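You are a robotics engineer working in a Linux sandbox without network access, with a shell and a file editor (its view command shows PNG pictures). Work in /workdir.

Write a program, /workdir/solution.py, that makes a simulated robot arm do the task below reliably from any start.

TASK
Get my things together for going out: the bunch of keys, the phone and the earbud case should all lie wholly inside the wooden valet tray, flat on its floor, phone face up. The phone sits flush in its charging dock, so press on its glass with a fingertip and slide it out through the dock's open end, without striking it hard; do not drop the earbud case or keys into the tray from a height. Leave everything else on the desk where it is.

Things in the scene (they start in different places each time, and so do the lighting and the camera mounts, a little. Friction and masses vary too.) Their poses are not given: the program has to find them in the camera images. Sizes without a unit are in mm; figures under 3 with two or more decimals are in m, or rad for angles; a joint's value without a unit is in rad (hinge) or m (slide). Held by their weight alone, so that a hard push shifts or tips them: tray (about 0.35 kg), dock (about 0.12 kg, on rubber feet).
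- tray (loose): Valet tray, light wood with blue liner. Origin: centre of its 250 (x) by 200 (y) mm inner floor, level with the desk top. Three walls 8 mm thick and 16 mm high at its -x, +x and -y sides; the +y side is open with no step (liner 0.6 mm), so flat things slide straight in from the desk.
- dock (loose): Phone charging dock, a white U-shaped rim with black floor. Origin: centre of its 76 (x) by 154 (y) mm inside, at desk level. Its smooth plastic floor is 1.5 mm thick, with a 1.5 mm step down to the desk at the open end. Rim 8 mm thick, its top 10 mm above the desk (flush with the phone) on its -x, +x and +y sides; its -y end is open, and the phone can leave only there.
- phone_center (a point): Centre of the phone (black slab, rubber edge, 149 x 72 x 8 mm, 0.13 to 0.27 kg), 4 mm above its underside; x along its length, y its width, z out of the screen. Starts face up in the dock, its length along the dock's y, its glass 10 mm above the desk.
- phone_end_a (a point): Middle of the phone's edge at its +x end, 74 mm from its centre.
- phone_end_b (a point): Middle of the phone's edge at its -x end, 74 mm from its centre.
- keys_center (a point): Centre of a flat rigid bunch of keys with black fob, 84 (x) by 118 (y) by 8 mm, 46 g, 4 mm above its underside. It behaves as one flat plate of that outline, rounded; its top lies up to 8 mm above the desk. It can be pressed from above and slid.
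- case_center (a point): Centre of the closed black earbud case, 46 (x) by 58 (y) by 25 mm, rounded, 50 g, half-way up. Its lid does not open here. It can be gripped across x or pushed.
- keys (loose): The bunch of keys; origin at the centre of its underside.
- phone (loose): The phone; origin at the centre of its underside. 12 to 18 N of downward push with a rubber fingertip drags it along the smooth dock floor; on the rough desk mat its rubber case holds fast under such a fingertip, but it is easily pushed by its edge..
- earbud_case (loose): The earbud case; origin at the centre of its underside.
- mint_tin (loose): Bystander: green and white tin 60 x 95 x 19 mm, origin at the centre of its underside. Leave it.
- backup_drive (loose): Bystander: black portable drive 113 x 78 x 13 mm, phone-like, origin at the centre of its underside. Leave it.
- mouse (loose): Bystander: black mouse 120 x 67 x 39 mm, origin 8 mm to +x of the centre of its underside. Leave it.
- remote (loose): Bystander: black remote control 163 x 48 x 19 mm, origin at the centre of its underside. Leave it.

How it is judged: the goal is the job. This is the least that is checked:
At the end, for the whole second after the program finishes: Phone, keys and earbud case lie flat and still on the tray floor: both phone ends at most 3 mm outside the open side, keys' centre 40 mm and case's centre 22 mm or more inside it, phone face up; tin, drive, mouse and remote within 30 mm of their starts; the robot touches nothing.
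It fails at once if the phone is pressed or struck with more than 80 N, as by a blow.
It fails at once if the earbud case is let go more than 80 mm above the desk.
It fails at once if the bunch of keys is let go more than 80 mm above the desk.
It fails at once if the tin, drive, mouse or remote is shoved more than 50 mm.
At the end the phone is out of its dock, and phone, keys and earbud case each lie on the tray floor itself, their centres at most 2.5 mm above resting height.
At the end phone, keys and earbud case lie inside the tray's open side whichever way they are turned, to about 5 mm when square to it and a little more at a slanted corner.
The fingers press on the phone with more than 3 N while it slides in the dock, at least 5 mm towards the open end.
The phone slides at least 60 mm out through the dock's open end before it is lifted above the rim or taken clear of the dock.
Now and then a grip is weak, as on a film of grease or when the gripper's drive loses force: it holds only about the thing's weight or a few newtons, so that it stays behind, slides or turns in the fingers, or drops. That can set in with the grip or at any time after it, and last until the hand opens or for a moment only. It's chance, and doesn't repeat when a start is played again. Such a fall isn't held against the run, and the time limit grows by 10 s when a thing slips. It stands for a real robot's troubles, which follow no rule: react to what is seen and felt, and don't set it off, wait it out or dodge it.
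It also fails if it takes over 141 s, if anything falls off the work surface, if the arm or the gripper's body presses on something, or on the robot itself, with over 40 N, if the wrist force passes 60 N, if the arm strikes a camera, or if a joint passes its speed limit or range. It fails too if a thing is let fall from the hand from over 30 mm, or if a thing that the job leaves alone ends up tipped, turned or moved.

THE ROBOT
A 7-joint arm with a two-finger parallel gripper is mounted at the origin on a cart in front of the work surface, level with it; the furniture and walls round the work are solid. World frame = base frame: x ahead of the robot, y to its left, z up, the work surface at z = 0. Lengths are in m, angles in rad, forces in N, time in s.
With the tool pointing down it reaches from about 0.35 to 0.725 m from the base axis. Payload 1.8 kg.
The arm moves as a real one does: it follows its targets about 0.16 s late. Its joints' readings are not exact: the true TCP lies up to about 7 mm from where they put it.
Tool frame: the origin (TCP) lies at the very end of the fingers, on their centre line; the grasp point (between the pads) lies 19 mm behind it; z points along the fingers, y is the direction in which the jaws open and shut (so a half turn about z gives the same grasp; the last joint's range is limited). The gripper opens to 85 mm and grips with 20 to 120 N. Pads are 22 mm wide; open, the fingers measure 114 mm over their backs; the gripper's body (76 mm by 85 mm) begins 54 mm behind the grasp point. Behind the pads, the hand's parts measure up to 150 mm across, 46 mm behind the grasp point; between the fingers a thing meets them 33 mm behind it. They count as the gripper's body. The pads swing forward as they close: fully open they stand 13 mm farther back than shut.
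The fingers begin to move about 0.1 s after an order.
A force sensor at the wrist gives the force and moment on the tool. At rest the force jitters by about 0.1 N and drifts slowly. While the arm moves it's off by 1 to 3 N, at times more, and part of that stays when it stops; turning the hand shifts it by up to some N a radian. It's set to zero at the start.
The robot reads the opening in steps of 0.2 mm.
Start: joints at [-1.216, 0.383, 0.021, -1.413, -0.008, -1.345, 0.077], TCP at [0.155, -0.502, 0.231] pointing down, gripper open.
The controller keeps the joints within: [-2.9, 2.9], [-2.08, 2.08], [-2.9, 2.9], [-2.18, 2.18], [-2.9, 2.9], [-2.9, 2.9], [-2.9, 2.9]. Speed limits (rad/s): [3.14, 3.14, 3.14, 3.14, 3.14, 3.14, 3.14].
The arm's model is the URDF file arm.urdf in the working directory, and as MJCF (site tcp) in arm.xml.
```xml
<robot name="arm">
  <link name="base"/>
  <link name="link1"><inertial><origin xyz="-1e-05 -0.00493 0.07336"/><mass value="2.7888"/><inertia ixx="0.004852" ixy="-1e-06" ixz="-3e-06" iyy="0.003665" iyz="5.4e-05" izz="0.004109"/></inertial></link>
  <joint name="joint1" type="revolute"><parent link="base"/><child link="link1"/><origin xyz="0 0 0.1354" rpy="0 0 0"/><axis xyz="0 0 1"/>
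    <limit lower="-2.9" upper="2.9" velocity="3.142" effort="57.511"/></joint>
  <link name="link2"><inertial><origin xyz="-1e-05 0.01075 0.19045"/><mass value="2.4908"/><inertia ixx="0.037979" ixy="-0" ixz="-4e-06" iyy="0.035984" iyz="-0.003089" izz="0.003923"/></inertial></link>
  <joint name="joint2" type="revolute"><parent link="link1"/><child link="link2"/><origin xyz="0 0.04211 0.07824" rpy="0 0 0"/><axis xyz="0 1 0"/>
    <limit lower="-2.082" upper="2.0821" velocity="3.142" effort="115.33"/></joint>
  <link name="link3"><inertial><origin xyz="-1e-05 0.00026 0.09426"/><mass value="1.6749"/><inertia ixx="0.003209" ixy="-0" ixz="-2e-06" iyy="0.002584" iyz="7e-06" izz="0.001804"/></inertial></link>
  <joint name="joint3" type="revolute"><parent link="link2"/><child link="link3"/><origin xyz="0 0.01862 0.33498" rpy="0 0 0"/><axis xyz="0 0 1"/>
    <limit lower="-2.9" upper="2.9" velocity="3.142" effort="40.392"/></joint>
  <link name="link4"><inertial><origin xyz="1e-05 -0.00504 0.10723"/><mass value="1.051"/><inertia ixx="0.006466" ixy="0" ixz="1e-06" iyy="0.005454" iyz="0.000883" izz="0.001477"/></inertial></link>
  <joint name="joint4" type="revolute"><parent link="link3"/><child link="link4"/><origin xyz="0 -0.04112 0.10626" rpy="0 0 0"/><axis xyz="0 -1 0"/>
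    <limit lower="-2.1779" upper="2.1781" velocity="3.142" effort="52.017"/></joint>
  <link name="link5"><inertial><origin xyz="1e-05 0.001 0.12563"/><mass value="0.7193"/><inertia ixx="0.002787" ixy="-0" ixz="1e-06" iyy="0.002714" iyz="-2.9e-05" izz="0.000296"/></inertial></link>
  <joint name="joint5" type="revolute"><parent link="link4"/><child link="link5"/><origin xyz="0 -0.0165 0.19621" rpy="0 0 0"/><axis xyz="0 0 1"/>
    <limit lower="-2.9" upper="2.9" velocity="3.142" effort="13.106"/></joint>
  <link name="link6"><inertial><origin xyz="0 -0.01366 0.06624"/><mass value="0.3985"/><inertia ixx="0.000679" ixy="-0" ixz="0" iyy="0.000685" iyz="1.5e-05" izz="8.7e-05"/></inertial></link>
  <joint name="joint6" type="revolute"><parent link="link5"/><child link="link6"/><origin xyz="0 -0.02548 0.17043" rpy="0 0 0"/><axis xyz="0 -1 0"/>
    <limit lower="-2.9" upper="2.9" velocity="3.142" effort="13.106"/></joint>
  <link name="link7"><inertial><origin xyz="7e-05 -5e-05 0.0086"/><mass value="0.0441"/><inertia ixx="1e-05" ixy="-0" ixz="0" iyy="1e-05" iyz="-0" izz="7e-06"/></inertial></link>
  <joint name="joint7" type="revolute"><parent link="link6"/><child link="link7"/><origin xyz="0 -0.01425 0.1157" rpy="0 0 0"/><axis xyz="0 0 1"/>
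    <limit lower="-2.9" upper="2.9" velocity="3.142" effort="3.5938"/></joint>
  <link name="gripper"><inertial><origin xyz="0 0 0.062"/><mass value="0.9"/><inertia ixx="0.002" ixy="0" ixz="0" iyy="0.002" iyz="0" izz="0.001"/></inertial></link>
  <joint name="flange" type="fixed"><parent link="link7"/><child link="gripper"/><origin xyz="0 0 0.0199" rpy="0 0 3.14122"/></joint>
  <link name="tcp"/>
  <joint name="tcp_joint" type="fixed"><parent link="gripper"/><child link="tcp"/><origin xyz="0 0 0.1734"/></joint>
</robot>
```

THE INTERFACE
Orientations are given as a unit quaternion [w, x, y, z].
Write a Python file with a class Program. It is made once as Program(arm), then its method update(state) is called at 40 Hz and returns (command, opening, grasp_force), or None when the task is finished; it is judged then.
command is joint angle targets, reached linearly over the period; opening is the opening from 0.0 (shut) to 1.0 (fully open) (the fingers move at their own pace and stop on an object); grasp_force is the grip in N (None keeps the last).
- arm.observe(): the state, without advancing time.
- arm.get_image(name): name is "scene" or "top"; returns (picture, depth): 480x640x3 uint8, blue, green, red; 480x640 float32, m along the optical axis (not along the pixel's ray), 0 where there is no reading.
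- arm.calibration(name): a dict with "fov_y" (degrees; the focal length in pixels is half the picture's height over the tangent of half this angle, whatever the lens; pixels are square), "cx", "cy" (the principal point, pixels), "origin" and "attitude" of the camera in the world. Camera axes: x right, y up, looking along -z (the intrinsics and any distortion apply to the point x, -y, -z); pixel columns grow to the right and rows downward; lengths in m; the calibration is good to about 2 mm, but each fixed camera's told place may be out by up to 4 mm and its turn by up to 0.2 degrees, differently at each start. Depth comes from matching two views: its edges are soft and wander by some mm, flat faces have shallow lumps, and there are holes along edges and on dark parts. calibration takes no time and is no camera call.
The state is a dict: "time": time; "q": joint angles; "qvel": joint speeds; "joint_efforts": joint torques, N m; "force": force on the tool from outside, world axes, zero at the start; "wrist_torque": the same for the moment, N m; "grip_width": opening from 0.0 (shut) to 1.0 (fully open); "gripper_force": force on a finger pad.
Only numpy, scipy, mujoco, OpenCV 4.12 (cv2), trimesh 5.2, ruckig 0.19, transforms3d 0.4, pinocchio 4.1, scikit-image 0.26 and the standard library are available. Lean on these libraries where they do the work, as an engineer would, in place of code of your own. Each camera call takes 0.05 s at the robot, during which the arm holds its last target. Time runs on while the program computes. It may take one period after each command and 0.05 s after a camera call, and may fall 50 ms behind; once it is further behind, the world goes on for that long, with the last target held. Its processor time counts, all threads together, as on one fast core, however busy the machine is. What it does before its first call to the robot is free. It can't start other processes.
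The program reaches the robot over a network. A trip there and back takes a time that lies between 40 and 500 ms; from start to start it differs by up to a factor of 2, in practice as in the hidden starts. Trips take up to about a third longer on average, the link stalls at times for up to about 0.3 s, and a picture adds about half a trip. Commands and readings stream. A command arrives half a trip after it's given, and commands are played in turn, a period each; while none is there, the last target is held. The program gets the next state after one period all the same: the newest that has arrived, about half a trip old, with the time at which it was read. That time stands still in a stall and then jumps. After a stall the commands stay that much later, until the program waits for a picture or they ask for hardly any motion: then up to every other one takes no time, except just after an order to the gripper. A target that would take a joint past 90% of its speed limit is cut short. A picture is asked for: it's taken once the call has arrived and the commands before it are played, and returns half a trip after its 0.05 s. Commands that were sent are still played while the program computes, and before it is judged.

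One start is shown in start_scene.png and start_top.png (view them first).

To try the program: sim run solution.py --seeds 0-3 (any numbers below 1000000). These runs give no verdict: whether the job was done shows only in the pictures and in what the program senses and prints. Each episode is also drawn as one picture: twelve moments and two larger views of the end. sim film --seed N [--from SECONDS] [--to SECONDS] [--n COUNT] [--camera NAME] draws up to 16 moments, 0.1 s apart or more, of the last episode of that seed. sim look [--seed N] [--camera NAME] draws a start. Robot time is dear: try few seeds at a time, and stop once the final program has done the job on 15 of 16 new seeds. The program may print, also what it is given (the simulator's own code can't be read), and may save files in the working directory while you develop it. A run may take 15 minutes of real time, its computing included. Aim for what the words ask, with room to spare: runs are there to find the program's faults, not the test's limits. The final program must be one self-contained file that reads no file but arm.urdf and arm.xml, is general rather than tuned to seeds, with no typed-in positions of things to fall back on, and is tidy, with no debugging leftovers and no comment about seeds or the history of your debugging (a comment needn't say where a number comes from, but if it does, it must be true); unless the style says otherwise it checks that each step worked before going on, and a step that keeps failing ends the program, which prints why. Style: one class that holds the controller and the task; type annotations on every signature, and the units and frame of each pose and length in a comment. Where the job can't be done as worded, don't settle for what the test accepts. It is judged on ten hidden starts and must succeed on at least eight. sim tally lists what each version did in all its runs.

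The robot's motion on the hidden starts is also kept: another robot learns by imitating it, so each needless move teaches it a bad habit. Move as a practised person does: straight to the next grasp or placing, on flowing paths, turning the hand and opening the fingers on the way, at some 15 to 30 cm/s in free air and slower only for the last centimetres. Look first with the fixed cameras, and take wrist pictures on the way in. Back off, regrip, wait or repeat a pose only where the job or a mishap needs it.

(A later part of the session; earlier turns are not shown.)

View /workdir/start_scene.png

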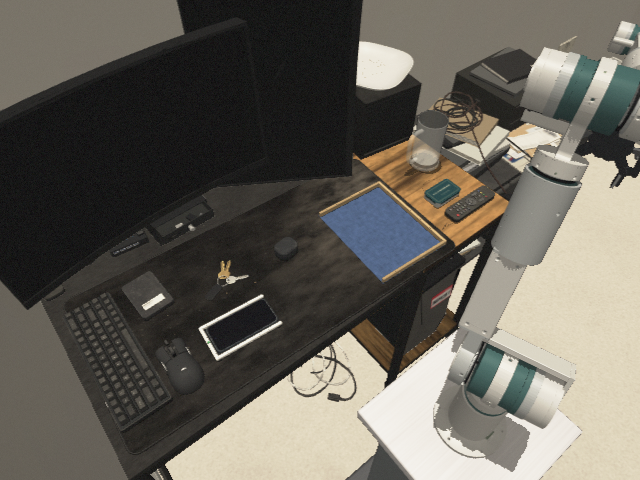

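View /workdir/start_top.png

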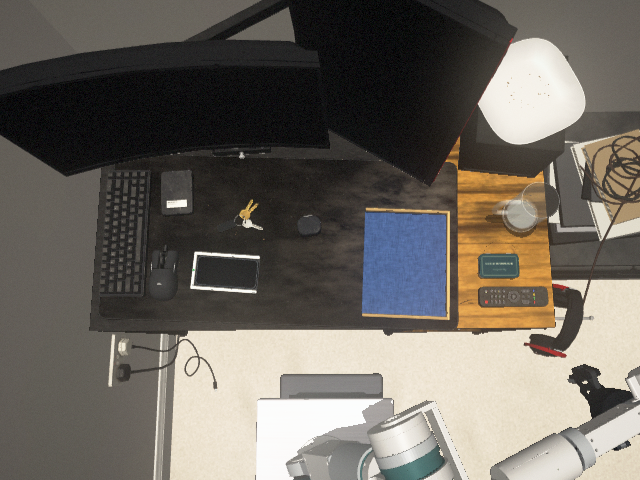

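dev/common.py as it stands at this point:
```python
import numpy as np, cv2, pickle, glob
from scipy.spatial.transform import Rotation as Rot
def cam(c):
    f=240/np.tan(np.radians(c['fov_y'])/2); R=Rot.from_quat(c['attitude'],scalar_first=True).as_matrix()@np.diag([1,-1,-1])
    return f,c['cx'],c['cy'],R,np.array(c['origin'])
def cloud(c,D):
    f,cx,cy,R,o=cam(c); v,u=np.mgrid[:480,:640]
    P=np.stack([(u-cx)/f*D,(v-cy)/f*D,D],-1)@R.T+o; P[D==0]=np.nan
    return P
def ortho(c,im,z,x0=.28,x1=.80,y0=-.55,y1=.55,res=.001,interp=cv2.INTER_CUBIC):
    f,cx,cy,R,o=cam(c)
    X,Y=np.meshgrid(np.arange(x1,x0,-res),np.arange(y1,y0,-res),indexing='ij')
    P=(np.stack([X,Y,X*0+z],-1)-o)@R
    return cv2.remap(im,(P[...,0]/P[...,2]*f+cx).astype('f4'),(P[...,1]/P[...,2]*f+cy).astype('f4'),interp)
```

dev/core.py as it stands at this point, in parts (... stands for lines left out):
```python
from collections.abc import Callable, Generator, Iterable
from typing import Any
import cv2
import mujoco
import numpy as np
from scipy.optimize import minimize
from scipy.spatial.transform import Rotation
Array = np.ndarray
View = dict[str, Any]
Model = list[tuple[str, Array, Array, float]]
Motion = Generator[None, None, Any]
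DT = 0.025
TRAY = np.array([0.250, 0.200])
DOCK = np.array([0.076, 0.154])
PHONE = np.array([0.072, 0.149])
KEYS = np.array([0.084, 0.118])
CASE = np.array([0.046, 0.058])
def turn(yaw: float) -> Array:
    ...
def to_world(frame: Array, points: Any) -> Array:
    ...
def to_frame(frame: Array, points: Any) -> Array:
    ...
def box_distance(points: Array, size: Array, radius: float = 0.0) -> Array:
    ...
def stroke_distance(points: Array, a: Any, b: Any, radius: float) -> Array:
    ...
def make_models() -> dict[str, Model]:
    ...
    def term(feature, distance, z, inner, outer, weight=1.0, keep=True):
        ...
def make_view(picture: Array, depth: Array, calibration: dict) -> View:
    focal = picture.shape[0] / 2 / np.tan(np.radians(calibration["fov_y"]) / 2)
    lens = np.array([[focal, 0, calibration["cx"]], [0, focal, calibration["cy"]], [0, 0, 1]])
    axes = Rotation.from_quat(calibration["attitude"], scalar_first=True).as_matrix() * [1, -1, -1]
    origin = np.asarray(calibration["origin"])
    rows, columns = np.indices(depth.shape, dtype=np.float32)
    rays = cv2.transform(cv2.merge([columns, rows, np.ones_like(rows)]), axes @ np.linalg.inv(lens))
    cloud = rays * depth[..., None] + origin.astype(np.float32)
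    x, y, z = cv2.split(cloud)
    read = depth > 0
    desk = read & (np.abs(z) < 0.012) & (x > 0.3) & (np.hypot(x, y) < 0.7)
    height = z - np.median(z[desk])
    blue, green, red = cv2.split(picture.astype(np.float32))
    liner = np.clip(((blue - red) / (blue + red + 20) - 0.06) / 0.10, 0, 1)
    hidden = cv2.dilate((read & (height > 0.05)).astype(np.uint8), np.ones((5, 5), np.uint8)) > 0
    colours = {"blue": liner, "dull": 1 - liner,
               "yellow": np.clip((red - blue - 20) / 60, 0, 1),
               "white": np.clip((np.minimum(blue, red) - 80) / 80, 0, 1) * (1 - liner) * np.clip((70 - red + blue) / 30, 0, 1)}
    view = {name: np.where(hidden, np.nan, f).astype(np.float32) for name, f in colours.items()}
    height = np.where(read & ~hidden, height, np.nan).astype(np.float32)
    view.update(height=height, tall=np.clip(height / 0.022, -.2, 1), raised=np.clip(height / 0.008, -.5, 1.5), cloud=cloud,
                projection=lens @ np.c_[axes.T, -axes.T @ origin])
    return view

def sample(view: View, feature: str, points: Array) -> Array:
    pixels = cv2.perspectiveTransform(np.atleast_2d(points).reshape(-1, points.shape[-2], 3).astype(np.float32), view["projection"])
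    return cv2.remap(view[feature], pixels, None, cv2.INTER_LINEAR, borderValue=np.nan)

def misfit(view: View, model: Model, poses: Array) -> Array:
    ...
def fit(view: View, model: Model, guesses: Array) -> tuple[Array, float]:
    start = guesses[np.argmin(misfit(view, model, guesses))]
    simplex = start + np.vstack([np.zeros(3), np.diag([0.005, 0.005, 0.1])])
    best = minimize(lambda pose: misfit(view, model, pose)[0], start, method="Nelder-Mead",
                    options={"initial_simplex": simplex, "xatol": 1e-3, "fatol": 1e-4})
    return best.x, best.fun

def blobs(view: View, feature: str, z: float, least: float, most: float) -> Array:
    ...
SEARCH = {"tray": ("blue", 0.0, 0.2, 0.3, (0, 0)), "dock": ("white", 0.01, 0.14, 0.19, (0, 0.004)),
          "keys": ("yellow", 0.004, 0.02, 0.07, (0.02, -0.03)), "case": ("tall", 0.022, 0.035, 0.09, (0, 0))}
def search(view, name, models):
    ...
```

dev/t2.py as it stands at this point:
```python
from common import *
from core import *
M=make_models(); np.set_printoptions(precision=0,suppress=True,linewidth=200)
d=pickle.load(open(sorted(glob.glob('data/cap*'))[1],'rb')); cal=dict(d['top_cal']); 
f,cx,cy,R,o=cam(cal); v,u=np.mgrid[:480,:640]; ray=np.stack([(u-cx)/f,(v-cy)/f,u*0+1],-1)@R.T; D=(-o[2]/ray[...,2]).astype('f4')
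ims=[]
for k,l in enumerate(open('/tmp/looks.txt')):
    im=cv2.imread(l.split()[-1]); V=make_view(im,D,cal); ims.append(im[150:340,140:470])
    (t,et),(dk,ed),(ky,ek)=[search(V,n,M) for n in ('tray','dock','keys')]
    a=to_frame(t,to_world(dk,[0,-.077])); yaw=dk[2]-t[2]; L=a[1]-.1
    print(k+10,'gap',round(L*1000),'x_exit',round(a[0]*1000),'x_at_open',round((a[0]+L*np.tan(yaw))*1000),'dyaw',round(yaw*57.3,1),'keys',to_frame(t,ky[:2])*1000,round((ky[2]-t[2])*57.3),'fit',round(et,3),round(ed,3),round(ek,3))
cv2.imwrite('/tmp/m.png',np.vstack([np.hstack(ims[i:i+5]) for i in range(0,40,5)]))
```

```bash
cd /workdir; cat > solution.py <<'E'
"""Put the earbud case, the phone and the keys into the valet tray.

The case is picked up and set down at the back of the tray. The phone is drawn out of its dock
under the fingertips, then pushed by its rear edge into the lane along one wall. The keys are
drawn in under the fingertips along the other wall. Each step is checked in a picture taken
once the hand is poised for the next, and is done again if it did not work.

Conventions: lengths in m, angles in rad, forces in N, times in s.
A "place" is [x, y, yaw] of a thing on the desk, in the world frame.
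A "pose" is [x, y, z, yaw] of the TCP pointing down, in the world frame; yaw is that of tool x.
The phone's frame here has its length along y, as the dock's has.
"""
from collections import Counter
from collections.abc import Generator
from typing import Any

import cv2
import mujoco
import numpy as np
from numpy.typing import ArrayLike
from scipy.optimize import lsq_linear, minimize
from scipy.spatial.transform import Rotation

Array = np.ndarray
View = dict[str, Array]  # feature maps of one picture, and its 3x4 world-to-pixel "projection"
Term = tuple[str, Array, Array]  # feature, points (m, thing's frame), the feature's value there
Motion = Generator[None, None, None]  # yields once per control period

PERIOD = 0.025

# Outlines (x, y) and heights, m, each in the thing's own frame.
SIZE = {"tray": np.array([0.250, 0.200]), "dock": np.array([0.076, 0.154]),
        "phone": np.array([0.072, 0.149]), "keys": np.array([0.084, 0.118]),
        "case": np.array([0.046, 0.058])}
ROUNDING = {"phone": 0.010, "keys": 0.020, "case": 0.016}
WALL = 0.008  # thickness of the tray's walls and the dock's rim
GLASS_TOP, KEYS_TOP, CASE_TOP = 0.010, 0.008, 0.025

# Layout, m, tray frame.
GAP = 0.013  # kept between a thing and a wall, the open side or another thing
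PHONE_LANE = -SIZE["tray"][0] / 2 + GAP + SIZE["phone"][0] / 2
CASE_SLOT = np.array([PHONE_LANE + SIZE["phone"][0] / 2 + GAP + SIZE["case"][0] / 2,
                      -SIZE["tray"][1] / 2 + GAP + SIZE["case"][1] / 2])

# Hand, m.
STROKE = 0.085  # jaws fully open
PAD_HALF_WIDTH = 0.011
TCP_ERROR = 0.007  # the most the true TCP lies from where the joint readings put it
GRIP_FORCE = 20.0  # N
ARM_STIFFNESS = 5000.0  # N/m, roughly, when the fingers press down

# Where the hand works, m. Heights are of the TCP above the desk.
TRAVEL_HEIGHT, LOOKOUT_HEIGHT = 0.07, 0.10
GRASP_HEIGHT, CARRY_LIFT = 0.008, 0.024
PUSH_HEIGHT_IN_DOCK, PUSH_HEIGHT = 0.0030, 0.0020
PUSH_JAWS = 0.032  # two fingertips this far apart keep the pushed phone square
GLASS_SPOT = np.array([0.0, 0.048])  # phone frame: behind the middle, so the phone stays level
KEYS_SPOT = np.array([0.005, -0.004])  # keys frame: on the ring and the key heads
DRAW_OUT, DRAWN_OUT = 0.100, 0.070  # how far the phone is drawn, and how far is enough

TRAVEL_SPEED, PUSH_SPEED, DRAW_SPEED = 0.28, 0.12, 0.07  # m/s
GLASS_FORCE, KEYS_FORCE = 15.0, 11.0  # N
JAM_FORCE = 25.0  # N, sideways
TRIES = 4
WORST_MISFIT = 0.11


def turn(yaw: float) -> Array:
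    return np.array([[np.cos(yaw), -np.sin(yaw)], [np.sin(yaw), np.cos(yaw)]])


def wrap(angle: float, period: float = 2 * np.pi) -> float:
    return (angle + period / 2) % period - period / 2


def to_world(place: Array, points: ArrayLike) -> Array:
    """Points (x, y) from the frame of a place to the world."""
    return np.asarray(points) @ turn(place[2]).T + place[:2]


def to_frame(place: Array, points: ArrayLike) -> Array:
    """Points (x, y) from the world to the frame of a place."""
    return (np.asarray(points) - place[:2]) @ turn(place[2])


def box_distance(points: Array, size: Array, rounding: float = 0.0) -> Array:
    """Signed distance (m) of points from a centred, rounded rectangle."""
    beyond = np.abs(points) - size / 2 + rounding
    return (np.linalg.norm(np.maximum(beyond, 0), axis=1)
            + np.minimum(beyond.max(axis=1), 0) - rounding)


def make_models() -> dict[str, list[Term]]:
    """How each thing looks: samples of image features on both sides of its edges."""
    grid = np.mgrid[-0.141:0.142:0.002, -0.141:0.142:0.002].reshape(2, -1).T  # m, thing's frame
    grid = np.random.default_rng(0).permutation(grid)

    def term(feature: str, distance: Array, z: float, inside: float, outside: float) -> Term:
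        near = np.flatnonzero((distance > -inside) & (distance < outside))[:900]
        return (feature, np.c_[grid[near], np.full(len(near), z)],
                np.clip(0.5 - distance[near] / 0.004, 0, 1))

    def three_walls(size: Array, open_side: int) -> Array:
        outer = box_distance(grid + [0, open_side * WALL / 2], size + [2 * WALL, WALL])
        inner = box_distance(grid - [0, open_side * WALL], size + [0, 2 * WALL])
        return np.maximum(outer, -inner)

    def key(head: ArrayLike, tip: ArrayLike) -> Array:
        offset, blade = grid - head, np.subtract(tip, head)
        along = np.clip(offset @ blade / (blade @ blade), 0, 1)
        return np.minimum(np.linalg.norm(offset, axis=1) - 0.0125,
                          np.linalg.norm(offset - along[:, None] * blade, axis=1) - 0.004)

    brass = np.minimum(key([0.015, -0.017], [0.038, -0.048]), key([0.015, -0.017], [0.023, -0.055]))
    steel = key([-0.009, -0.011], [-0.038, -0.036])
    case = box_distance(grid, SIZE["case"], ROUNDING["case"])
    phone = box_distance(grid, SIZE["phone"], ROUNDING["phone"])
    return {
        "tray": [term("blue", box_distance(grid, SIZE["tray"]), 0.002, 0.008, 0.008),
                 term("yellow", three_walls(SIZE["tray"], 1), 0.014, 0.004, 0.006)],
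        "dock": [term("white", three_walls(SIZE["dock"], -1), 0.009, 0.004, 0.006)],
        "keys": [term("yellow", brass, 0.004, 0.013, 0.006),
                 term("white", steel, 0.003, 0.013, 0.006)],
        "case": [term("tall", case, 0.022, 0.025, 0.012),
                 term("not blue", case, 0.015, 0.008, 0.006)],
        "phone": [term("raised", phone, 0.008, 0.015, 0.012),
                  term("not blue", phone, 0.005, 0.008, 0.006)],
    }


def make_view(picture: Array, depth: Array, calibration: dict[str, Any]) -> View:
    """Feature maps from 0 to 1, NaN where unknown or hidden behind something high."""
    focal = picture.shape[0] / 2 / np.tan(np.radians(calibration["fov_y"]) / 2)
    lens = np.array([[focal, 0, calibration["cx"]], [0, focal, calibration["cy"]], [0, 0, 1]])
    axes = Rotation.from_quat(calibration["attitude"], scalar_first=True).as_matrix() * [1, -1, -1]
    origin = np.asarray(calibration["origin"])
    rows, columns = np.indices(depth.shape, dtype=np.float32)
    rays = cv2.transform(cv2.merge([columns, rows, np.ones_like(rows)]), axes @ np.linalg.inv(lens))
    x, y, z = cv2.split(rays * depth[..., None] + origin.astype(np.float32))  # m, world
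    read = depth > 0
    z -= np.median(z[read & (np.abs(z) < 0.012) & (x > 0.3) & (np.hypot(x, y) < 0.65)])
    hidden = cv2.dilate((read & (z > 0.07)).astype(np.uint8), np.ones((5, 5), np.uint8)) > 0
    known = (read & ~hidden).astype(np.float32)
    support = cv2.GaussianBlur(known, (7, 7), 1.0)
    height = cv2.GaussianBlur(z * known, (7, 7), 1.0) / np.where(support > 0.01, support, np.nan)

    blue, _, red = cv2.split(picture.astype(np.float32))
    warmth = (red - blue) / (red + blue + 40)
    liner = np.clip((-warmth - 0.06) / 0.08, 0, 1)
    maps = {"blue": liner, "not blue": 1 - liner,
            "yellow": np.clip((warmth - 0.10) / 0.10, 0, 1),
            "white": np.clip((np.minimum(blue, red) - 70) / 70, 0, 1) * (1 - liner)
            * np.clip((0.2 - warmth) / 0.08, 0, 1),
            "height": height, "tall": np.clip(height / 0.022, 0, 1),
            "raised": np.clip(height / 0.008, 0, 1)}
    view = {name: np.where(hidden, np.nan, value).astype(np.float32) for name, value in maps.items()}
    view["projection"] = lens @ np.c_[axes.T, -axes.T @ origin]
    return view


def sample(view: View, feature: str, points: Array) -> Array:
    """A feature at an (n, m, 3) array of points, m, world frame."""
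    pixels = cv2.perspectiveTransform(points.astype(np.float32), view["projection"])
    return cv2.remap(view[feature], pixels, None, cv2.INTER_LINEAR, borderValue=np.nan)


def misfits(views: list[View], model: list[Term], places: Array) -> Array:
    """Mean squared error for each term (rows) and place (columns); 0.25 is no evidence."""
    x0, y0, yaw = np.atleast_2d(places).T[..., None]
    cos, sin = np.cos(yaw), np.sin(yaw)
    errors = []
    for feature, points, wanted in model:
        x, y, z = points.T
        world = np.dstack(np.broadcast_arrays(x0 + cos * x - sin * y, y0 + sin * x + cos * y, z))
        error = np.array([sample(view, feature, world) - wanted for view in views])
        errors.append(np.nan_to_num(error ** 2, nan=0.25).mean(axis=(0, 2)))
    return np.array(errors)


def fit(views: list[View], model: list[Term], guesses: Array, starts: int = 1) -> Array | None:
    """The place that the best guesses refine to, or None if the thing is not seen there."""
    steps = np.vstack([np.zeros(3), np.diag([0.005, 0.005, 0.08])])
    ranked = guesses[np.argsort(misfits(views, model, guesses).mean(axis=0))]
    results = [minimize(lambda place: misfits(views, model, place).mean(), guess,
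                        method="Nelder-Mead",
                        options={"initial_simplex": guess + steps, "xatol": 2e-3, "fatol": 3e-4})
               for guess in ranked[:starts]]
    place = min(results, key=lambda result: result.fun).x
    return place if misfits(views, model, place).min() < WORST_MISFIT else None


def guesses_near(place: Array) -> Array:
    return place + np.mgrid[-2:3, -2:3, -1:2].reshape(3, -1).T * [0.006, 0.006, 0.1]


def guesses_anywhere(view: View, model: list[Term]) -> Array:
    """For each of many yaws, the place within reach where the model's first term matches best."""
    feature, points, wanted = model[0]
    cell = 0.004  # m
    x, y = np.mgrid[0.28:0.74:cell, -0.45:0.45:cell]  # m, world
    plan = np.nan_to_num(sample(view, feature, np.dstack([x, y, np.full_like(x, points[0, 2])])),
                         nan=float(wanted.mean()))
    half = int(np.linalg.norm(points[:, :2], axis=1).max() / cell) + 1
    guesses = []
    for yaw in np.radians(np.arange(-180, 180, 6)):
        kernel = np.zeros((2 * half + 1, 2 * half + 1), np.float32)
        cells = np.rint(points[:, :2] @ turn(yaw).T / cell).astype(int) + half
        np.add.at(kernel, tuple(cells.T), wanted - wanted.mean())
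        best = np.argmax(cv2.filter2D(plan, -1, kernel, borderType=cv2.BORDER_CONSTANT))
        guesses.append([x.flat[best], y.flat[best], yaw])
    return np.array(guesses)


def round_corners(waypoints: ArrayLike, reach: float) -> Array:
    """A path through waypoints (x, y, z, ...), each corner cut up to `reach` (m) along its legs."""
    points = np.asarray(waypoints, float)
    legs = np.maximum(np.linalg.norm(np.diff(points[:, :3], axis=0), axis=1), 1e-9)
    most = np.full(len(legs), 0.5)
    most[[0, -1]] = 0.75
    cut = np.minimum(reach / legs, most)
    t = np.linspace(0, 1, 40)[:, None]
    curves = [corner + (1 - t) ** 2 * cut[i] * (points[i] - corner)
              + t ** 2 * cut[i + 1] * (points[i + 2] - corner)
              for i, corner in enumerate(points[1:-1])]
    return np.vstack([points[:1], *curves, points[-1:]])


def pace(path: Array, speed: ArrayLike, acceleration: float) -> Array:
    """One pose per period along a path of poses, from rest to rest.

    `speed` (m/s) is one limit or a limit for each point; bends are taken more slowly.
    """
    metric = [1, 1, 1, 0.15]  # m per rad of yaw
    marks = np.r_[0, np.cumsum(np.linalg.norm(np.diff(path, axis=0) * metric, axis=1))]
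    if marks[-1] < 1e-5:
        return path[-1:]
    along, step = np.linspace(0, marks[-1], int(marks[-1] / 0.001) + 4, retstep=True)
    dense = np.column_stack([np.interp(along, marks, column) for column in path.T])
    bend = np.linalg.norm(np.gradient(np.gradient(dense[:, :3], step, axis=0), step, axis=0), axis=1)
    limit = np.minimum(np.interp(along, marks, np.broadcast_to(speed, marks.shape)) ** 2,
                       2 * acceleration / (bend + 1e-6))
    limit[[0, -1]] = 0
    gain = 2 * acceleration * along
    speeds = np.sqrt(np.maximum(0, np.minimum(
        np.minimum.accumulate(limit - gain) + gain,
        np.minimum.accumulate((limit + gain)[::-1])[::-1] - gain)))
    times = np.r_[0, np.cumsum(2 * step / (speeds[1:] + speeds[:-1]))]
    ticks = np.arange(PERIOD, times[-1] + PERIOD, PERIOD)
    return np.column_stack([np.interp(ticks, times, column) for column in dense.T])


def plan_push(start: Array, lane: float) -> Array:
    """Rows [x, y, yaw] for the phone's rear edge, from the phone at `start` to rest in its lane.

    All in the tray frame. Pushed by two fingertips, the phone's front end can only move a
    little askew of its length, while the rear can be swung further; both stay clear of the wall.
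    """
    length, count = SIZE["phone"][1], 25
    front, rear = to_world(start, [[0, -length / 2], [0, length / 2]])
    rear_y, step = np.linspace(rear[1], length / 2, count, retstep=True)
    ends = np.eye(2 * count)  # the unknowns: x of the front end, then of the rear, at each station
    fronts, rears = ends[:count], ends[count:]
    slant = (fronts - rears) / length
    heading = (slant[1:] + slant[:-1]) / 2
    travel = max(abs(step), 1e-4)
    terms = [((np.diff(fronts, axis=0) / travel - heading) / 0.15, 0.0),
             ((np.diff(rears, axis=0) / travel - heading) / 0.40, 0.0),
             (np.diff(rears, 2, axis=0) / travel / 0.15, 0.0),
             (fronts[:1] / 1e-5, front[0] / 1e-5), (rears[:1] / 1e-5, rear[0] / 1e-5),
             (fronts[-1:] / 5e-4, lane / 5e-4), (rears[-1:] / 2e-3, lane / 2e-3)]
    inside = np.r_[rear_y - length, rear_y] < SIZE["tray"][1] / 2 + 0.005
    inside[[0, count]] = False
    lowest = np.where(inside, min(lane, PHONE_LANE) - 0.002, -np.inf)
    x = lsq_linear(np.vstack([rows for rows, _ in terms]),
                   np.concatenate([np.full(len(rows), value) for rows, value in terms]),
                   bounds=(lowest, np.inf), method="bvls").x
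    return np.column_stack([rears @ x, rear_y, np.arcsin(np.clip(slant @ x, -1, 1))])


class Program:
    """The controller and the task. The task is a generator that is resumed once per period."""

    def __init__(self, arm: Any) -> None:
        self.arm = arm
        self.models = make_models()
        self.kinematics = mujoco.MjModel.from_xml_path("arm.xml")
        self.configuration = mujoco.MjData(self.kinematics)
        self.state = arm.observe()
        self.joints = np.array(self.state["q"])  # last targets sent
        self.pose = self.tcp_pose(self.joints)  # commanded pose
        self.jaws = STROKE  # commanded opening, m
        self.places: dict[str, Array] = {}  # where each thing is believed to be
        self.camera_shift = {"top": np.zeros(3), "scene": np.zeros(3)}  # m, world
        self.desk_level: float | None = None  # m, TCP height read at the desk top; found by touch
        self.tare = np.zeros(3)  # N, world: wrist force with nothing touched
        self.task = self.do_job()

    def update(self, state: dict[str, Any]) -> tuple[Array, float, float] | None:
        self.state = state
        try:
            next(self.task)
        except StopIteration:
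            return None
        self.joints = self.solve_joints(self.pose)
        return self.joints, self.jaws / STROKE, GRIP_FORCE

    # ---- The task ----

    def do_job(self) -> Motion:
        try:
            self.survey()
            yield from self.stow_everything()
            print("Done: the earbud case, the phone and the keys are in the tray.")
        except RuntimeError as reason:
            print(f"Stopped: {reason}.")
            yield from self.travel(np.r_[self.pose[:2], LOOKOUT_HEIGHT, self.pose[3]], self.jaws)

    def stow_everything(self) -> Motion:
        """Poise the hand for the next step, check the last one from there, and go on or redo."""
        steps = {"carry the case": (self.poise_for_case, self.carry_case, "case"),
                 "undock the phone": (self.poise_for_glass, self.undock_phone, "phone"),
                 "push the phone": (self.poise_for_push, self.push_phone, "phone"),
                 "draw the keys": (self.poise_for_keys, self.draw_keys, "keys"),
                 "finish": (self.withdraw, None, None)}
        tries: Counter[str] = Counter()
        moved = None
        while True:
            step = self.next_step()
            poise, act, thing = steps[step]
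            yield from poise()
            if moved is not None:
                poised = self.pose.copy()
                yield from self.inspect(moved)
                moved = None
                if self.next_step() != step or not np.array_equal(poised, self.pose):
                    continue
            if act is None:
                return
            tries[step] += 1
            if tries[step] > TRIES:
                raise RuntimeError(f"could not {step} in {TRIES} tries")
            if tries[step] > 1:
                print(f"Trying again to {step}.")
            if (yield from act()):
                moved = thing

    def next_step(self) -> str:
        if not self.in_tray("case"):
            return "carry the case"
        if self.phone_docked() and self.phone_drawn() < DRAWN_OUT:
            step = "undock the phone"
        elif not self.in_tray("phone"):
            step = "push the phone"
        elif not self.in_tray("keys"):
            step = "draw the keys"
        else:
            return "finish"
        case = to_frame(self.places["tray"], self.places["case"][:2])
        in_the_way = not self.in_tray("phone") and np.abs(case - CASE_SLOT).max() > 1.2 * GAP
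        return "carry the case" if in_the_way else step

    def poise_for_case(self) -> Motion:
        case = self.places["case"]
        yield from self.travel(self.hand_pose(case[:2], GRASP_HEIGHT, case[2]), jaws=0.072)

    def carry_case(self) -> Generator[None, None, bool]:
        """Grip the case and set it down in its slot; if it gets away, find it again."""
        yield from self.hold_still(0.1)
        self.jaws = 0.0
        for _ in range(round(2.5 / PERIOD)):
            yield
            if self.holding_case() or self.state["grip_width"] < 0.3:
                break
        tray = self.places["tray"]
        slot = self.hand_pose(to_world(tray, CASE_SLOT), GRASP_HEIGHT, tray[2])
        lift = [0, 0, CARRY_LIFT, 0]
        path = round_corners([self.pose, self.pose + lift, slot + lift, slot], reach=0.03)
        for pose in pace(path, TRAVEL_SPEED, 0.5):
            if self.state["grip_width"] * STROKE < SIZE["case"][0] - 0.008:
                print("The case is not in the hand.")
                yield from self.rise()
                yield from self.find("case")
                return False
            self.pose = pose
            yield
        yield from self.hold_still(0.15)
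        self.jaws = self.state["grip_width"] * STROKE + 0.018
        yield from self.hold_still(0.25)
        self.places["case"] = np.r_[slot[:2], tray[2]]
        return True

    def poise_for_glass(self) -> Motion:
        spot = to_world(self.places["phone"], GLASS_SPOT)
        yield from self.travel(self.hand_pose(spot, self.just_above(GLASS_TOP),
                                              self.places["dock"][2]), jaws=0.0)

    def undock_phone(self) -> Generator[None, None, bool]:
        """Press on the glass and draw the phone along the dock, most of the way out."""
        yield from self.press(GLASS_TOP, 0.8 * GLASS_FORCE, "phone")
        shift = turn(self.places["dock"][2]) @ [0, self.phone_drawn() - DRAW_OUT]
        yield from self.drag(np.array([self.pose, self.pose + np.r_[shift, 0, 0]]),
                             DRAW_SPEED, GLASS_FORCE)
        self.places["phone"] = self.places["phone"] + np.r_[shift, 0]
        return True

    def poise_for_push(self) -> Motion:
        yield from self.travel(self.behind_phone(0.018, self.just_above(GLASS_TOP + 0.003)),
                               PUSH_JAWS)

    def push_phone(self) -> Generator[None, None, bool]:
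        """Come down behind the phone and push it clear of the dock and on into its lane."""
        tray, phone = self.places["tray"], self.places["phone"].copy()
        docked = self.phone_docked()
        height = self.desk_level + (PUSH_HEIGHT_IN_DOCK if docked else PUSH_HEIGHT)
        above = self.behind_phone(0.015, self.pose[2])
        landing = round_corners([self.pose, (above + self.behind_phone(0.015, height)) / 2,
                                 self.behind_phone(0.012, height), self.behind_phone(0.0, height),
                                 ], reach=0.004)
        if docked:
            rest = SIZE["phone"][1] + 0.004 - self.phone_drawn()
            phone[:2] = to_world(phone, [0, -max(rest, 0)])
        lane = min(PHONE_LANE, (self.extent("case")[0, 0] - SIZE["tray"][0] / 2) / 2)
        edge = plan_push(np.r_[to_frame(tray, phone[:2]), wrap(phone[2] - tray[2])], lane)
        yaws = edge[:, 2] + tray[2]
        tips = to_world(tray, edge[:, :2]) + PAD_HALF_WIDTH * np.c_[-np.sin(yaws), np.cos(yaws)]
        heights = np.interp(np.linalg.norm(tips - tips[0], axis=1), [0.02, 0.04],
                            [height, self.desk_level + PUSH_HEIGHT])
        turns = landing[-1, 3] + yaws - yaws[0]
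        path = np.vstack([landing, np.c_[tips, heights, turns]])
        speeds = np.r_[np.full(len(landing), 0.05), np.full(len(tips), PUSH_SPEED)]
        for pose in pace(path, speeds, 0.3):
            if self.jammed():
                break
            self.pose = pose
            yield
        yield from self.hold_still(0.1)
        self.places["phone"] = np.r_[to_world(tray, [lane, 0]), yaws[-1]]
        return True

    def poise_for_keys(self) -> Motion:
        spot = to_world(self.places["keys"], KEYS_SPOT)
        yield from self.travel(self.hand_pose(spot, self.just_above(KEYS_TOP),
                                              self.places["tray"][2]), jaws=0.0)

    def draw_keys(self) -> Generator[None, None, bool]:
        """Press on the keys, line them up in front of the tray and draw them in by the phone."""
        tray, half_tray = self.places["tray"], SIZE["tray"] / 2
        start = to_frame(tray, self.places["keys"][:2])
        half = np.diff(self.extent("keys"), axis=0)[0] / 2
        spare = half_tray[0] - self.extent("phone")[1, 0] - 2 * half[0]
        goal = half_tray - half - [np.clip(spare / 2, 0.004, GAP), GAP + 0.005]
        lined_up = min(start[1], half_tray[1] + half[1] + GAP)
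        route = np.array([start, [start[0], 0.6 * start[1] + 0.4 * lined_up],
                          [goal[0], max(lined_up, goal[1])], goal])
        shifts = to_world(tray, route) - self.places["keys"][:2]
        yield from self.press(KEYS_TOP, 0.8 * KEYS_FORCE, "keys")
        path = round_corners(self.pose + np.pad(shifts, [(0, 0), (0, 2)]), reach=0.04)
        yield from self.drag(path, PUSH_SPEED, KEYS_FORCE)
        self.places["keys"] = self.places["keys"] + np.r_[shifts[-1], 0]
        return True

    def withdraw(self) -> Motion:
        """Lift the hand away in front of the tray, out of the top camera's view of it."""
        tray = self.places["tray"]
        spot = to_world(tray, [0.03, SIZE["tray"][1] / 2 + 0.11])
        yield from self.travel(np.r_[spot, LOOKOUT_HEIGHT, self.pose[3]], self.jaws)

    # ---- Where things are ----

    def survey(self) -> None:
        """Find everything with both cameras, and shift each camera to agree with their mean."""
        top, scene = self.look("top"), self.look("scene")
        for name in ("tray", "dock", "keys"):
            place = fit([top], self.models[name], guesses_anywhere(top, self.models[name]), 3)
            if place is None:
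                raise RuntimeError(f"cannot see the {name}")
            self.places[name] = np.r_[place[:2], wrap(place[2])]
        seen = {name: fit([scene], self.models[name], guesses_near(self.places[name]))
                for name in ("dock", "keys")}
        gaps = [place[:2] - self.places[name][:2] for name, place in seen.items() if place is not None]
        shift = np.r_[np.mean(gaps, axis=0) / 2 if gaps else [0, 0], 0]
        self.camera_shift = {"top": shift, "scene": -shift}
        for view, camera in ((top, "top"), (scene, "scene")):
            view["projection"][:, 3] -= view["projection"][:, :3] @ self.camera_shift[camera]
        for place in self.places.values():
            place += shift
        self.places["phone"] = self.places["dock"].copy()
        if not self.search([top, scene], "case"):
            raise RuntimeError("cannot see the case")

    def inspect(self, moved: str) -> Motion:
        """Measure where the thing just moved ended up, and any others in view near the tray."""
        view = self.look("top")
        if moved == "phone" and self.phone_docked():
            self.measure_docked_phone(view)
        else:
            self.track(view, "tray")
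            lost = [name for name in ("case", "phone", "keys")
                    if (name == moved or self.in_tray(name)) and not self.track(view, name)]
            for name in lost:
                yield from self.find(name)
        yield

    def find(self, name: str) -> Motion:
        """Search the desk for a thing that is not where it should be, moving aside if need be."""
        if name == "case" and self.search([self.look("scene")], name):
            return
        spot = to_world(self.places["dock"], [0, SIZE["dock"][1] / 2])
        yield from self.travel(self.hand_pose(spot, LOOKOUT_HEIGHT, self.places["dock"][2]), self.jaws)
        yield from self.arrive()
        view = self.look("top")
        for other in ("tray", "keys"):
            self.track(view, other)
        if not self.search([view], name) and not self.search([self.look("top")], name):
            raise RuntimeError(f"lost sight of the {name}")

    def look(self, camera: str) -> View:
        calibration = dict(self.arm.calibration(camera))
        calibration["origin"] = calibration["origin"] + self.camera_shift[camera]
        return make_view(*self.arm.get_image(camera), calibration)

    def search(self, views: list[View], name: str) -> bool:
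        guesses = np.vstack([guesses_anywhere(view, self.models[name]) for view in views])
        return self.adopt(name, fit(views, self.models[name], guesses, 3))

    def track(self, view: View, name: str) -> bool:
        return self.adopt(name, fit([view], self.models[name], guesses_near(self.places[name])))

    def adopt(self, name: str, place: Array | None) -> bool:
        if place is None:
            return False
        if name in ("case", "phone"):  # alike from both ends
            place[2] = self.places["tray"][2] + wrap(place[2] - self.places["tray"][2], np.pi)
        self.places[name] = place
        return True

    def measure_docked_phone(self, view: View) -> None:
        """Place the phone by how far the raised strip reaches beyond the dock's open end."""
        dock = self.places["dock"]
        beyond, across = np.mgrid[0:SIZE["phone"][1]:0.002, -0.024:0.025:0.004]  # m, dock frame
        strip = to_world(dock, np.dstack([across, -SIZE["dock"][1] / 2 - beyond]))
        raised = sample(view, "raised", np.dstack([strip, np.full_like(across, GLASS_TOP)]))
        drawn = beyond[np.argmax(np.cumsum(np.nan_to_num(raised - 0.5).mean(axis=1))), 0]
        centre = (SIZE["phone"][1] - SIZE["dock"][1]) / 2 - drawn
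        self.places["phone"] = np.r_[to_world(dock, [0, centre]), dock[2]]

    def extent(self, name: str) -> Array:
        """Least (first row) and greatest (second row) x and y of a thing, m, tray frame."""
        tray, place = self.places["tray"], self.places[name]
        half = np.abs(turn(place[2] - tray[2])) @ (SIZE[name] / 2 - ROUNDING[name]) + ROUNDING[name]
        return to_frame(tray, place[:2]) + np.array([-half, half])

    def in_tray(self, name: str) -> bool:
        """Whether a thing is within the walls, as far as can be seen, and inside the open side."""
        extent, half = self.extent(name), SIZE["tray"] / 2
        return bool((np.abs(extent) < half + WALL).all() and extent[1, 1] < half[1] - 0.003)

    def phone_docked(self) -> bool:
        x, y = to_frame(self.places["dock"], self.places["phone"][:2])
        return bool(abs(x) < 0.015 and -y < (SIZE["dock"][1] + SIZE["phone"][1]) / 2)

    def phone_drawn(self) -> float:
        """How far (m) the phone has come from the middle of the dock towards the open end."""
        return float(-to_frame(self.places["dock"], self.places["phone"][:2])[1])

    def behind_phone(self, gap: float, z: float) -> Array:
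        """The pose at height z (m, world) with the pads `gap` (m) behind the phone's rear edge."""
        phone = self.places["phone"]
        spot = to_world(phone, [0, SIZE["phone"][1] / 2 + PAD_HALF_WIDTH + gap])
        return self.hand_pose(spot, z, phone[2])

    def just_above(self, height: float) -> float:
        """A TCP height (m, world) that is sure to clear a surface `height` above the desk."""
        return height + (TCP_ERROR if self.desk_level is None else self.desk_level + 0.002)

    # ---- Moving and feeling ----

    @staticmethod
    def hand_pose(spot: Array, z: float, yaw: float) -> Array:
        """The pose over `spot` with the jaws along the x axis of a thing at `yaw` (world frame).

        Of the two half turns it takes the one that the last joint can reach.
        """
        middle = np.arctan2(spot[1], spot[0]) - 1.13
        return np.r_[spot, z, middle + wrap(yaw - np.pi / 2 - middle, np.pi)]

    def travel(self, goal: Array, jaws: float) -> Motion:
        """Arc through free air to a pose, setting the jaws (m) once clear of what was touched."""
        start = self.pose.copy()
        distance = np.linalg.norm((goal - start)[:2])
        crest = min(TRAVEL_HEIGHT, max(start[2], goal[2]) + 0.3 * distance)
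        waypoints = [start]
        if start[2] < crest:
            waypoints.append(np.r_[start[:2], crest, start[3]])
        if goal[2] < crest:
            waypoints.append(np.r_[goal[:2], max(crest, 0.4 * start[2]), goal[3]])
        poses = pace(round_corners([*waypoints, goal], reach=0.12), TRAVEL_SPEED, 0.6)
        clear = min(0.045, poses[:, 2].max() - 0.005)
        for pose in poses:
            if pose[2] >= clear:
                self.jaws = jaws
            self.pose = pose
            yield

    def rise(self) -> Motion:
        """Open the jaws and go straight up, to see past the hand."""
        self.jaws = 0.072
        yield from self.travel(np.r_[self.pose[:2], TRAVEL_HEIGHT + 0.015, self.pose[3]], self.jaws)

    def press(self, height: float, force: float, name: str) -> Motion:
        """Lower the fingertips onto a surface `height` (m) above the desk until they bear on it.

        The target never leads the reported TCP by more than the arm gives under `force`, so
        the force stays bounded however late the readings are.
        """
        yield from self.arrive()
        self.tare = np.array(self.state["force"])
        lowest = 2 * height - self.just_above(height) + 2 * (self.desk_level or 0.0) - 0.003
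        lead = force / ARM_STIFFNESS
        for _ in range(round(10 / PERIOD)):
            z = self.tcp_pose(self.state["q"])[2]
            if self.state["force"][2] - self.tare[2] > 0.4 * force:
                self.desk_level = z - height
                return
            if z < lowest:
                break
            self.pose[2] = np.clip(z - lead, self.pose[2] - 0.012 * PERIOD, self.pose[2])
            yield
        raise RuntimeError(f"did not feel the {name} under the fingertips")

    def drag(self, path: Array, speed: float, force: float) -> Motion:
        """Follow a level path of poses while keeping about `force` (N) on the fingertips."""
        z = self.pose[2]
        poses = pace(path, speed, 0.25)
        for pose in np.vstack([poses, poses[[-1] * 4]]):
            if self.jammed():
                return
            excess = self.state["force"][2] - self.tare[2] - force
            z += 0.7 * excess / ARM_STIFFNESS * PERIOD
            self.pose = np.r_[pose[:2], z, pose[3]]
            yield

    def arrive(self) -> Motion:
        """Wait, briefly at most, for the readings to show the hand at its target."""
        for _ in range(round(1.5 / PERIOD)):
            if np.linalg.norm((self.tcp_pose(self.state["q"]) - self.pose)[:3]) < 0.004:
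                return
            yield

    def hold_still(self, duration: float) -> Motion:
        for _ in range(round(duration / PERIOD)):
            yield

    def holding_case(self) -> bool:
        width = self.state["grip_width"] * STROKE
        return self.state["gripper_force"] > 5.0 and width > SIZE["case"][0] - 0.008

    def jammed(self) -> bool:
        return bool(np.linalg.norm((self.state["force"] - self.tare)[:2]) > JAM_FORCE)

    # ---- Kinematics ----

    def tcp_pose(self, joints: Array) -> Array:
        data = self.configuration
        data.qpos[:] = joints
        mujoco.mj_kinematics(self.kinematics, data)
        return np.r_[data.site_xpos[0], np.arctan2(data.site_xmat[0, 3], data.site_xmat[0, 0])]

    def solve_joints(self, pose: Array) -> Array:
        """Joint angles for a pose, by Newton steps from the last targets with joint 3 held."""
        model, data = self.kinematics, self.configuration
        cos, sin = np.cos(pose[3]), np.sin(pose[3])
        axes = np.array([[cos, sin, 0], [sin, -cos, 0], [0, 0, -1]])  # rows: tool x, y, z
        joints, free = self.joints.copy(), [0, 1, 3, 4, 5, 6]
        jacobian = np.zeros((6, 7))
        for _ in range(3):
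            offset = pose[:3] - self.tcp_pose(joints)[:3]
            twist = np.cross(data.site_xmat[0].reshape(3, 3).T, axes).sum(axis=0) / 2
            mujoco.mj_comPos(model, data)
            mujoco.mj_jacSite(model, data, jacobian[:3], jacobian[3:], 0)
            joints[free] += np.linalg.solve(jacobian[:, free], np.r_[offset, twist])
        return np.clip(joints, *(0.99 * model.jnt_range.T))
E
cat > dev/t3.py <<'E'
import sys; sys.path.insert(0,'.')
from common import *
import solution as S, time
np.set_printoptions(precision=1,suppress=True,linewidth=200)
M=S.make_models()
d=pickle.load(open(sorted(glob.glob('data/cap*'))[1],'rb')); cal=dict(d['top_cal']); 
f,cx,cy,R,o=cam(cal); v,u=np.mgrid[:480,:640]; ray=np.stack([(u-cx)/f,(v-cy)/f,u*0+1],-1)@R.T; D=(-o[2]/ray[...,2]).astype('f4')
S.WORST_MISFIT=1
for k,l in enumerate(open('/tmp/looks.txt')):
    im=cv2.imread(l.split()[-1]); V=S.make_view(im,D,cal); print(k+10,end=' ')
    for n in ('tray','dock','keys'):
        p=S.fit([V],M[n],S.guesses_anywhere(V,M[n]),3); print(p*[1000,1000,57.3],S.misfits([V],M[n],p).ravel()*100,end=' | ')
    print()
class Arm:
    def __init__(s,d): s.d=d
    def observe(s): return {'q':np.array([-1.216, 0.383, 0.021, -1.413, -0.008, -1.345, 0.077])}
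    def calibration(s,c): return s.d[c+'_cal']
    def get_image(s,c): return s.d[c][s.i]
S.WORST_MISFIT=.11
for f in sorted(glob.glob('data/cap*')):
    a=Arm(pickle.load(open(f,'rb')))
    for a.i in (0,1):
        P=S.Program(a); t=time.process_time(); P.survey(); t=time.process_time()-t
        print({k:v*[1000,1000,57.3] for k,v in P.places.items() if k!='phone'},P.camera_shift['top']*1000,round(t,2),[S.misfits([P.look(c)],M['case'],P.places['case'])[0]*100 for c in ('top','scene')])
for x,yaw,y in ((-.011,-.04,.27),(-.088,-.11,.25),(-.04,.15,.24)):
    e=S.plan_push(np.array([x-(y-.175)*yaw,y,yaw]),-.076); print(e[::2].T*np.array([[1000],[1000],[57.3]])); fr=e[:,0]+.149*np.sin(e[:,2]); print(fr[::2]*1000, abs(np.diff(fr)/-np.diff(e[:,1])-e[1:,2]).max())
E
python dev/t3.py
```

```text
10 [ 523.7 -156.5   -2.4] [10.8  9.4] | [439.2 242.9   4.9] [2.4] | [593.5  84.4  32.7] [4.9 2.9] | 
11 [ 459.9 -174.9   -5.9] [2.  4.7] | [411.4 267.5  -4.2] [0.9] | [578.1  34.1  21.8] [6.8 2.5] | 
12 [ 483.7 -139.7   -5. ] [8.3 8.4] | [442.3 239.   -4.9] [2.6] | [592.  254.5   2.5] [7.  2.7] | 
13 [ 536.7 -173.     4. ] [2.5 6. ] | [452.6 219.9   3.6] [1.2] | [609.5 209.    9.4] [7.  2.4] | 
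14 [ 490.7 -184.3   -3.4] [2.1 4.1] | [437.8 256.2   1.6] [1.1] | [569.6  30.5 -17.8] [7.9 2.4] | 
15 [ 506.3 -165.8   -4.5] [2.3 3.5] | [441.6 224.1  -0.5] [1.3] | [592.8  67.1  28.6] [6.6 1.6] | 
16 [ 510.3 -179.2    2.6] [7.4 6.9] | [453.6 241.9   4.5] [2.7] | [596.3  56.4  16.4] [6.4 2.8] | 
17 [ 527.1 -189.3   -0.3] [1.7 9. ] | [436.3 240.4   2.5] [0.9] | [581.1  78.  -18.3] [10.2  3.5] | 
18 [ 496.6 -168.8   -4. ] [8.7 8.1] | [459.1 232.7   1.6] [3.7] | [604.9  62.7 -19.9] [7.6 3.6] | 
19 [ 493.9 -145.9   -3.6] [8.2 8.4] | [424.9 254.2   1.9] [3.] | [578.4  61.4  14.4] [6.  2.7] | 
20 [ 493.7 -156.4    1.7] [8.6 4.5] | [434.  236.1   5.8] [1.4] | [600.7 220.1  25.4] [6.1 2.8] | 
21 [ 468.6 -171.7    3.7] [ 8.1 11.9] | [440.  260.8   1.8] [2.1] | [594.   71.7  10.4] [6.1 2.2] | 
22 [ 481.1 -164.     4.4] [8.7 8.5] | [437.1 249.3   1. ] [2.4] | [594.  216.8  26.3] [6.6 2.8] | 
23 [ 509.5 -140.9   -5.5] [10.6  8.1] | [463.6 283.1  -3.8] [1.4] | [604.6 255.9  -1.4] [8.3 3.4] | 
24 [ 501.7 -186.2    0.2] [1.9 4.8] | [454.7 239.5  -3.5] [1.4] | [580.1 211.3  12.4] [6.8 2.1] | 
25 [ 488.8 -172.6   -2.4] [9.8 8.3] | [434.2 244.2   1.7] [1.4] | [590.4  76.9   8.3] [6.7 3.6] | 
26 [ 493.7 -173.     2.9] [4.6 5.3] | [447.8 250.8  -2.6] [2.7] | [602.9  59.3  -6.7] [6.7 2.7] | 
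27 [ 509.8 -168.4   -2.1] [10.3  9.2] | [466.  249.6   2.2] [2.4] | [582.2  75.1 -22. ] [8.  3.5] | 
28 [ 513.9 -135.3   -3.7] [2.1 3.1] | [416.4 258.    5.6] [0.9] | [567.4 254.6  -1.1] [7.4 2.6] | 
29 [ 491.3 -185.2   -2.6] [4.6 4.9] | [440.8 259.2   1.5] [2.] | [571.8  44.7  29.6] [7.1 2.8] | 
30 [ 495.9 -175.5    0.5] [6.  7.7] | [467.9 255.2  -4.3] [2.2] | [607.6 231.   20.9] [5.2 2.8] | 
31 [ 505.2 -168.2   -0.8] [9.5 8.3] | [429.3 276.2   4.3] [1.6] | [591.7 242.6  20.8] [6.7 3.6] | 
32 [ 480.5 -154.8   -1.4] [3.8 5.2] | [443.6 279.6   1.9] [1.4] | [588.7  82.7   9.4] [6.  2.1] | 
33 [ 475.4 -174.7   -2.9] [3.7 4.1] | [434.  230.1   2.4] [2.9] | [546.4  51.7 -11.1] [7.2 2.7] | 
34 [ 495.4 -154.1    3.5] [1.5 3.9] | [445.9 261.    5.6] [1.] | [615.6  39.1  36.8] [6.5 2.5] | 
35 [ 487.4 -166.6    5.1] [2.4 2.5] | [423.4 226.9   3.6] [1.] | [607.4  50.8 -20. ] [7.5 2.2] | 
36 [ 472.6 -191.6   -5.3] [5.8 6. ] | [445.4 257.2  -5.7] [1.7] | [579.   36.3  25. ] [6.1 3. ] | 
37 [ 492.6 -166.4    1.7] [4.6 5.6] | [427.9 238.6  -4.7] [1.7] | [571.1 235.  -11.7] [8.1 3. ] | 
38 [ 501.7 -177.9    0.3] [2.2 3.5] | [442.  226.3  -2.7] [1.2] | [579.8 211.   22.8] [6.1 2.3] | 
39 [ 513.1 -179.7   -1.2] [3.7 3.5] | [452.2 244.   -1.3] [2.4] | [587.5  27.2   6.4] [7.  2.1] | 
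40 [ 495.8 -180.4   -6.1] [2.  2.7] | [447.3 253.1  -2.6] [1.5] | [572.8 227.1  -5. ] [7.2 2.7] | 
41 [ 492.7 -156.3    3.9] [4.8 4.9] | [434.4 240.1   0.7] [1.7] | [587.1 206.9  33. ] [5.  3.1] | 
42 [ 480.8 -161.4   -1.7] [5.5 4.7] | [431.3 284.3  -1.5] [1.5] | [584.2  71.  -13.4] [6.8 3.6] | 
43 [ 514.2 -188.7    5.2] [3.9 9.3] | [445.8 227.7  -0.7] [1.4] | [583.7  42.2 -20.1] [10.7  2.8] | 
44 [ 484.  -189.7    6.4] [3.2 5.3] | [423.3 249.9  -0.6] [1.6] | [595.6 242.2 -19.4] [8.4 3.3] | 
45 [ 487.3 -162.3    4.7] [4.7 4.8] | [423.2 263.6   1.9] [1.2] | [582.3  59.6   5.1] [7.1 3.6] | 
46 [ 528.7 -200.     2.5] [2.5 4.8] | [467.1 213.9   3.6] [1.2] | [579.6 199.   22.6] [7.3 2.5] | 
47 [ 519.7 -174.3   -2.5] [2.9 7. ] | [458.7 226.2   5.4] [1.2] | [579.  233.2   5.1] [6.  2.1] | 
48 [ 482.2 -166.9    3.9] [9.6 9.4] | [427.  254.1   1.8] [2.8] | [570.1  43.3  -0.7] [8.8 3.3] | 
49 [ 482.9 -175.7    0.2] [5.3 4.1] | [449.4 212.2   3.1] [1.5] | [568.2 198.3   8.6] [6.2 2.1] | 
{'tray': array([ 482.4, -165.9,    3.8]), 'dock': array([430.1, 248.4,   0.2]), 'keys': array([599. , 226.2,  -0.1]), 'case': array([580.5,  63.7,  -1.8])} [-3.6  2.3  0. ] 0.84 [array([4.4]), array([6.8])]
{'tray': array([ 482.5, -165.8,    3.7]), 'dock': array([430.1, 248.4,   0.2]), 'keys': array([599. , 226.4,   0. ]), 'case': array([579.2,  64.7,  -3.4])} [-3.6  2.3  0. ] 0.88 [array([4.]), array([5.2])]
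{'tray': array([ 477. , -181.8,    0.8]), 'dock': array([422.5, 229.9,  -2.7]), 'keys': array([564.6,  57.4,  -3.3]), 'case': array([564.6, 218. , -15.1])} [-4.7  0.1  0. ] 0.8 [array([2.7]), array([3.7])]
{'tray': array([ 477.2, -181.8,    0.8]), 'dock': array([422.4, 229.9,  -2.7]), 'keys': array([564.6,  57.4,  -3.4]), 'case': array([564.6, 218.7, -15. ])} [-4.7  0.1  0. ] 0.77 [array([2.5]), array([4.1])]
{'tray': array([ 483.7, -162.6,    5.2]), 'dock': array([421.5, 234.1,  -0.8]), 'keys': array([568.4,  55.8,   3.7]), 'case': array([563.9, 217.8,  -3.3])} [ 1.2 -1.   0. ] 0.72 [array([2.2]), array([5.2])]
{'tray': array([ 483.9, -162.5,    5.2]), 'dock': array([421.6, 234.2,  -0.8]), 'keys': array([568.5,  55.9,   4. ]), 'case': array([562.4, 217.9, -10.2])} [ 1.3 -1.   0. ] 0.68 [array([3.1]), array([3.5])]
{'tray': array([ 469.4, -197. ,    1. ]), 'dock': array([414.3, 229.6,  -3. ]), 'keys': array([577.2,  38.8,  32. ]), 'case': array([572.2, 225.6, -10.6])} [0.7 1.6 0. ] 0.74 [array([3.]), array([4.6])]
{'tray': array([ 469.5, -196.9,    1. ]), 'dock': array([414.4, 229.7,  -3. ]), 'keys': array([577.3,  38.8,  32.1]), 'case': array([571.7, 224.7,  -7. ])} [0.8 1.7 0. ] 0.68 [array([2.9]), array([5.3])]
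{'tray': array([ 498.7, -182.5,   -5. ]), 'dock': array([432. , 228.8,  -3.1]), 'keys': array([570.8,  53.2,  -0.9]), 'case': array([598.5, 242.7,   3.7])} [1.  0.4 0. ] 0.69 [array([3.7]), array([5.3])]
{'tray': array([ 498.7, -182.6,   -5. ]), 'dock': array([432. , 228.8,  -3.1]), 'keys': array([570.8,  53.1,  -0.9]), 'case': array([598.2, 243.1,   5.2])} [1.  0.3 0. ] 0.66 [array([3.2]), array([4.])]
{'tray': array([ 494.4, -170.9,    2.4]), 'dock': array([445.3, 229.8,  -0.7]), 'keys': array([576. ,  42.9,  30.4]), 'case': array([572.9, 244.1,  16.7])} [1.6 0.9 0. ] 0.67 [array([3.4]), array([3.6])]
{'tray': array([ 494.5, -171. ,    2.4]), 'dock': array([445.4, 229.8,  -0.6]), 'keys': array([575.7,  42.8,  30.8]), 'case': array([573.1, 244.6,  18.1])} [1.7 0.8 0. ] 0.65 [array([3.6]), array([3.8])]
[[ -4.2  -0.1   2.5   2.8   0.8  -3.5  -9.8 -17.9 -27.5 -38.3 -50.  -62.2 -74.7]
 [344.4 321.9 299.5 277.  254.5 232.  209.5 187.  164.5 142.  119.5  97.   74.5]
 [ -2.3  -5.6  -8.8 -11.4 -13.3 -14.5 -14.9 -14.5 -13.3 -11.3  -8.5  -4.9  -0.5]]
[-10.2 -14.7 -20.2 -26.6 -33.5 -40.8 -48.2 -55.2 -61.8 -67.4 -71.9 -74.8 -76. ] 0.1214799301402014
[[-71.6 -77.3 -81.4 -83.2 -83.3 -82.4 -81.3 -80.1 -79.  -78.1 -77.3 -76.6 -76. ]
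 [324.  303.3 282.5 261.7 240.9 220.1 199.3 178.5 157.7 136.9 116.1  95.3  74.5]
 [ -6.3  -3.2  -0.6   1.4   2.1   2.    1.7   1.4   1.1   0.8   0.5   0.3   0. ]]
[-87.9 -85.7 -82.9 -79.7 -77.8 -77.3 -76.8 -76.4 -76.2 -76.  -75.9 -75.9 -76. ] 0.18054458748691615
[[-60.9 -51.7 -44.1 -38.6 -35.5 -34.7 -35.9 -39.1 -44.  -50.3 -57.7 -66.  -74.8]
 [313.7 293.7 273.8 253.9 233.9 214.  194.1 174.2 154.2 134.3 114.4  94.4  74.5]
 [  8.6   4.7   1.   -2.1  -4.7  -6.7  -7.9  -8.4  -8.2  -7.3  -5.7  -3.4  -0.5]]
[-38.6 -39.5 -41.4 -44.2 -47.8 -51.9 -56.4 -60.9 -65.2 -69.2 -72.4 -74.8 -76. ] 0.14557603318720638
```

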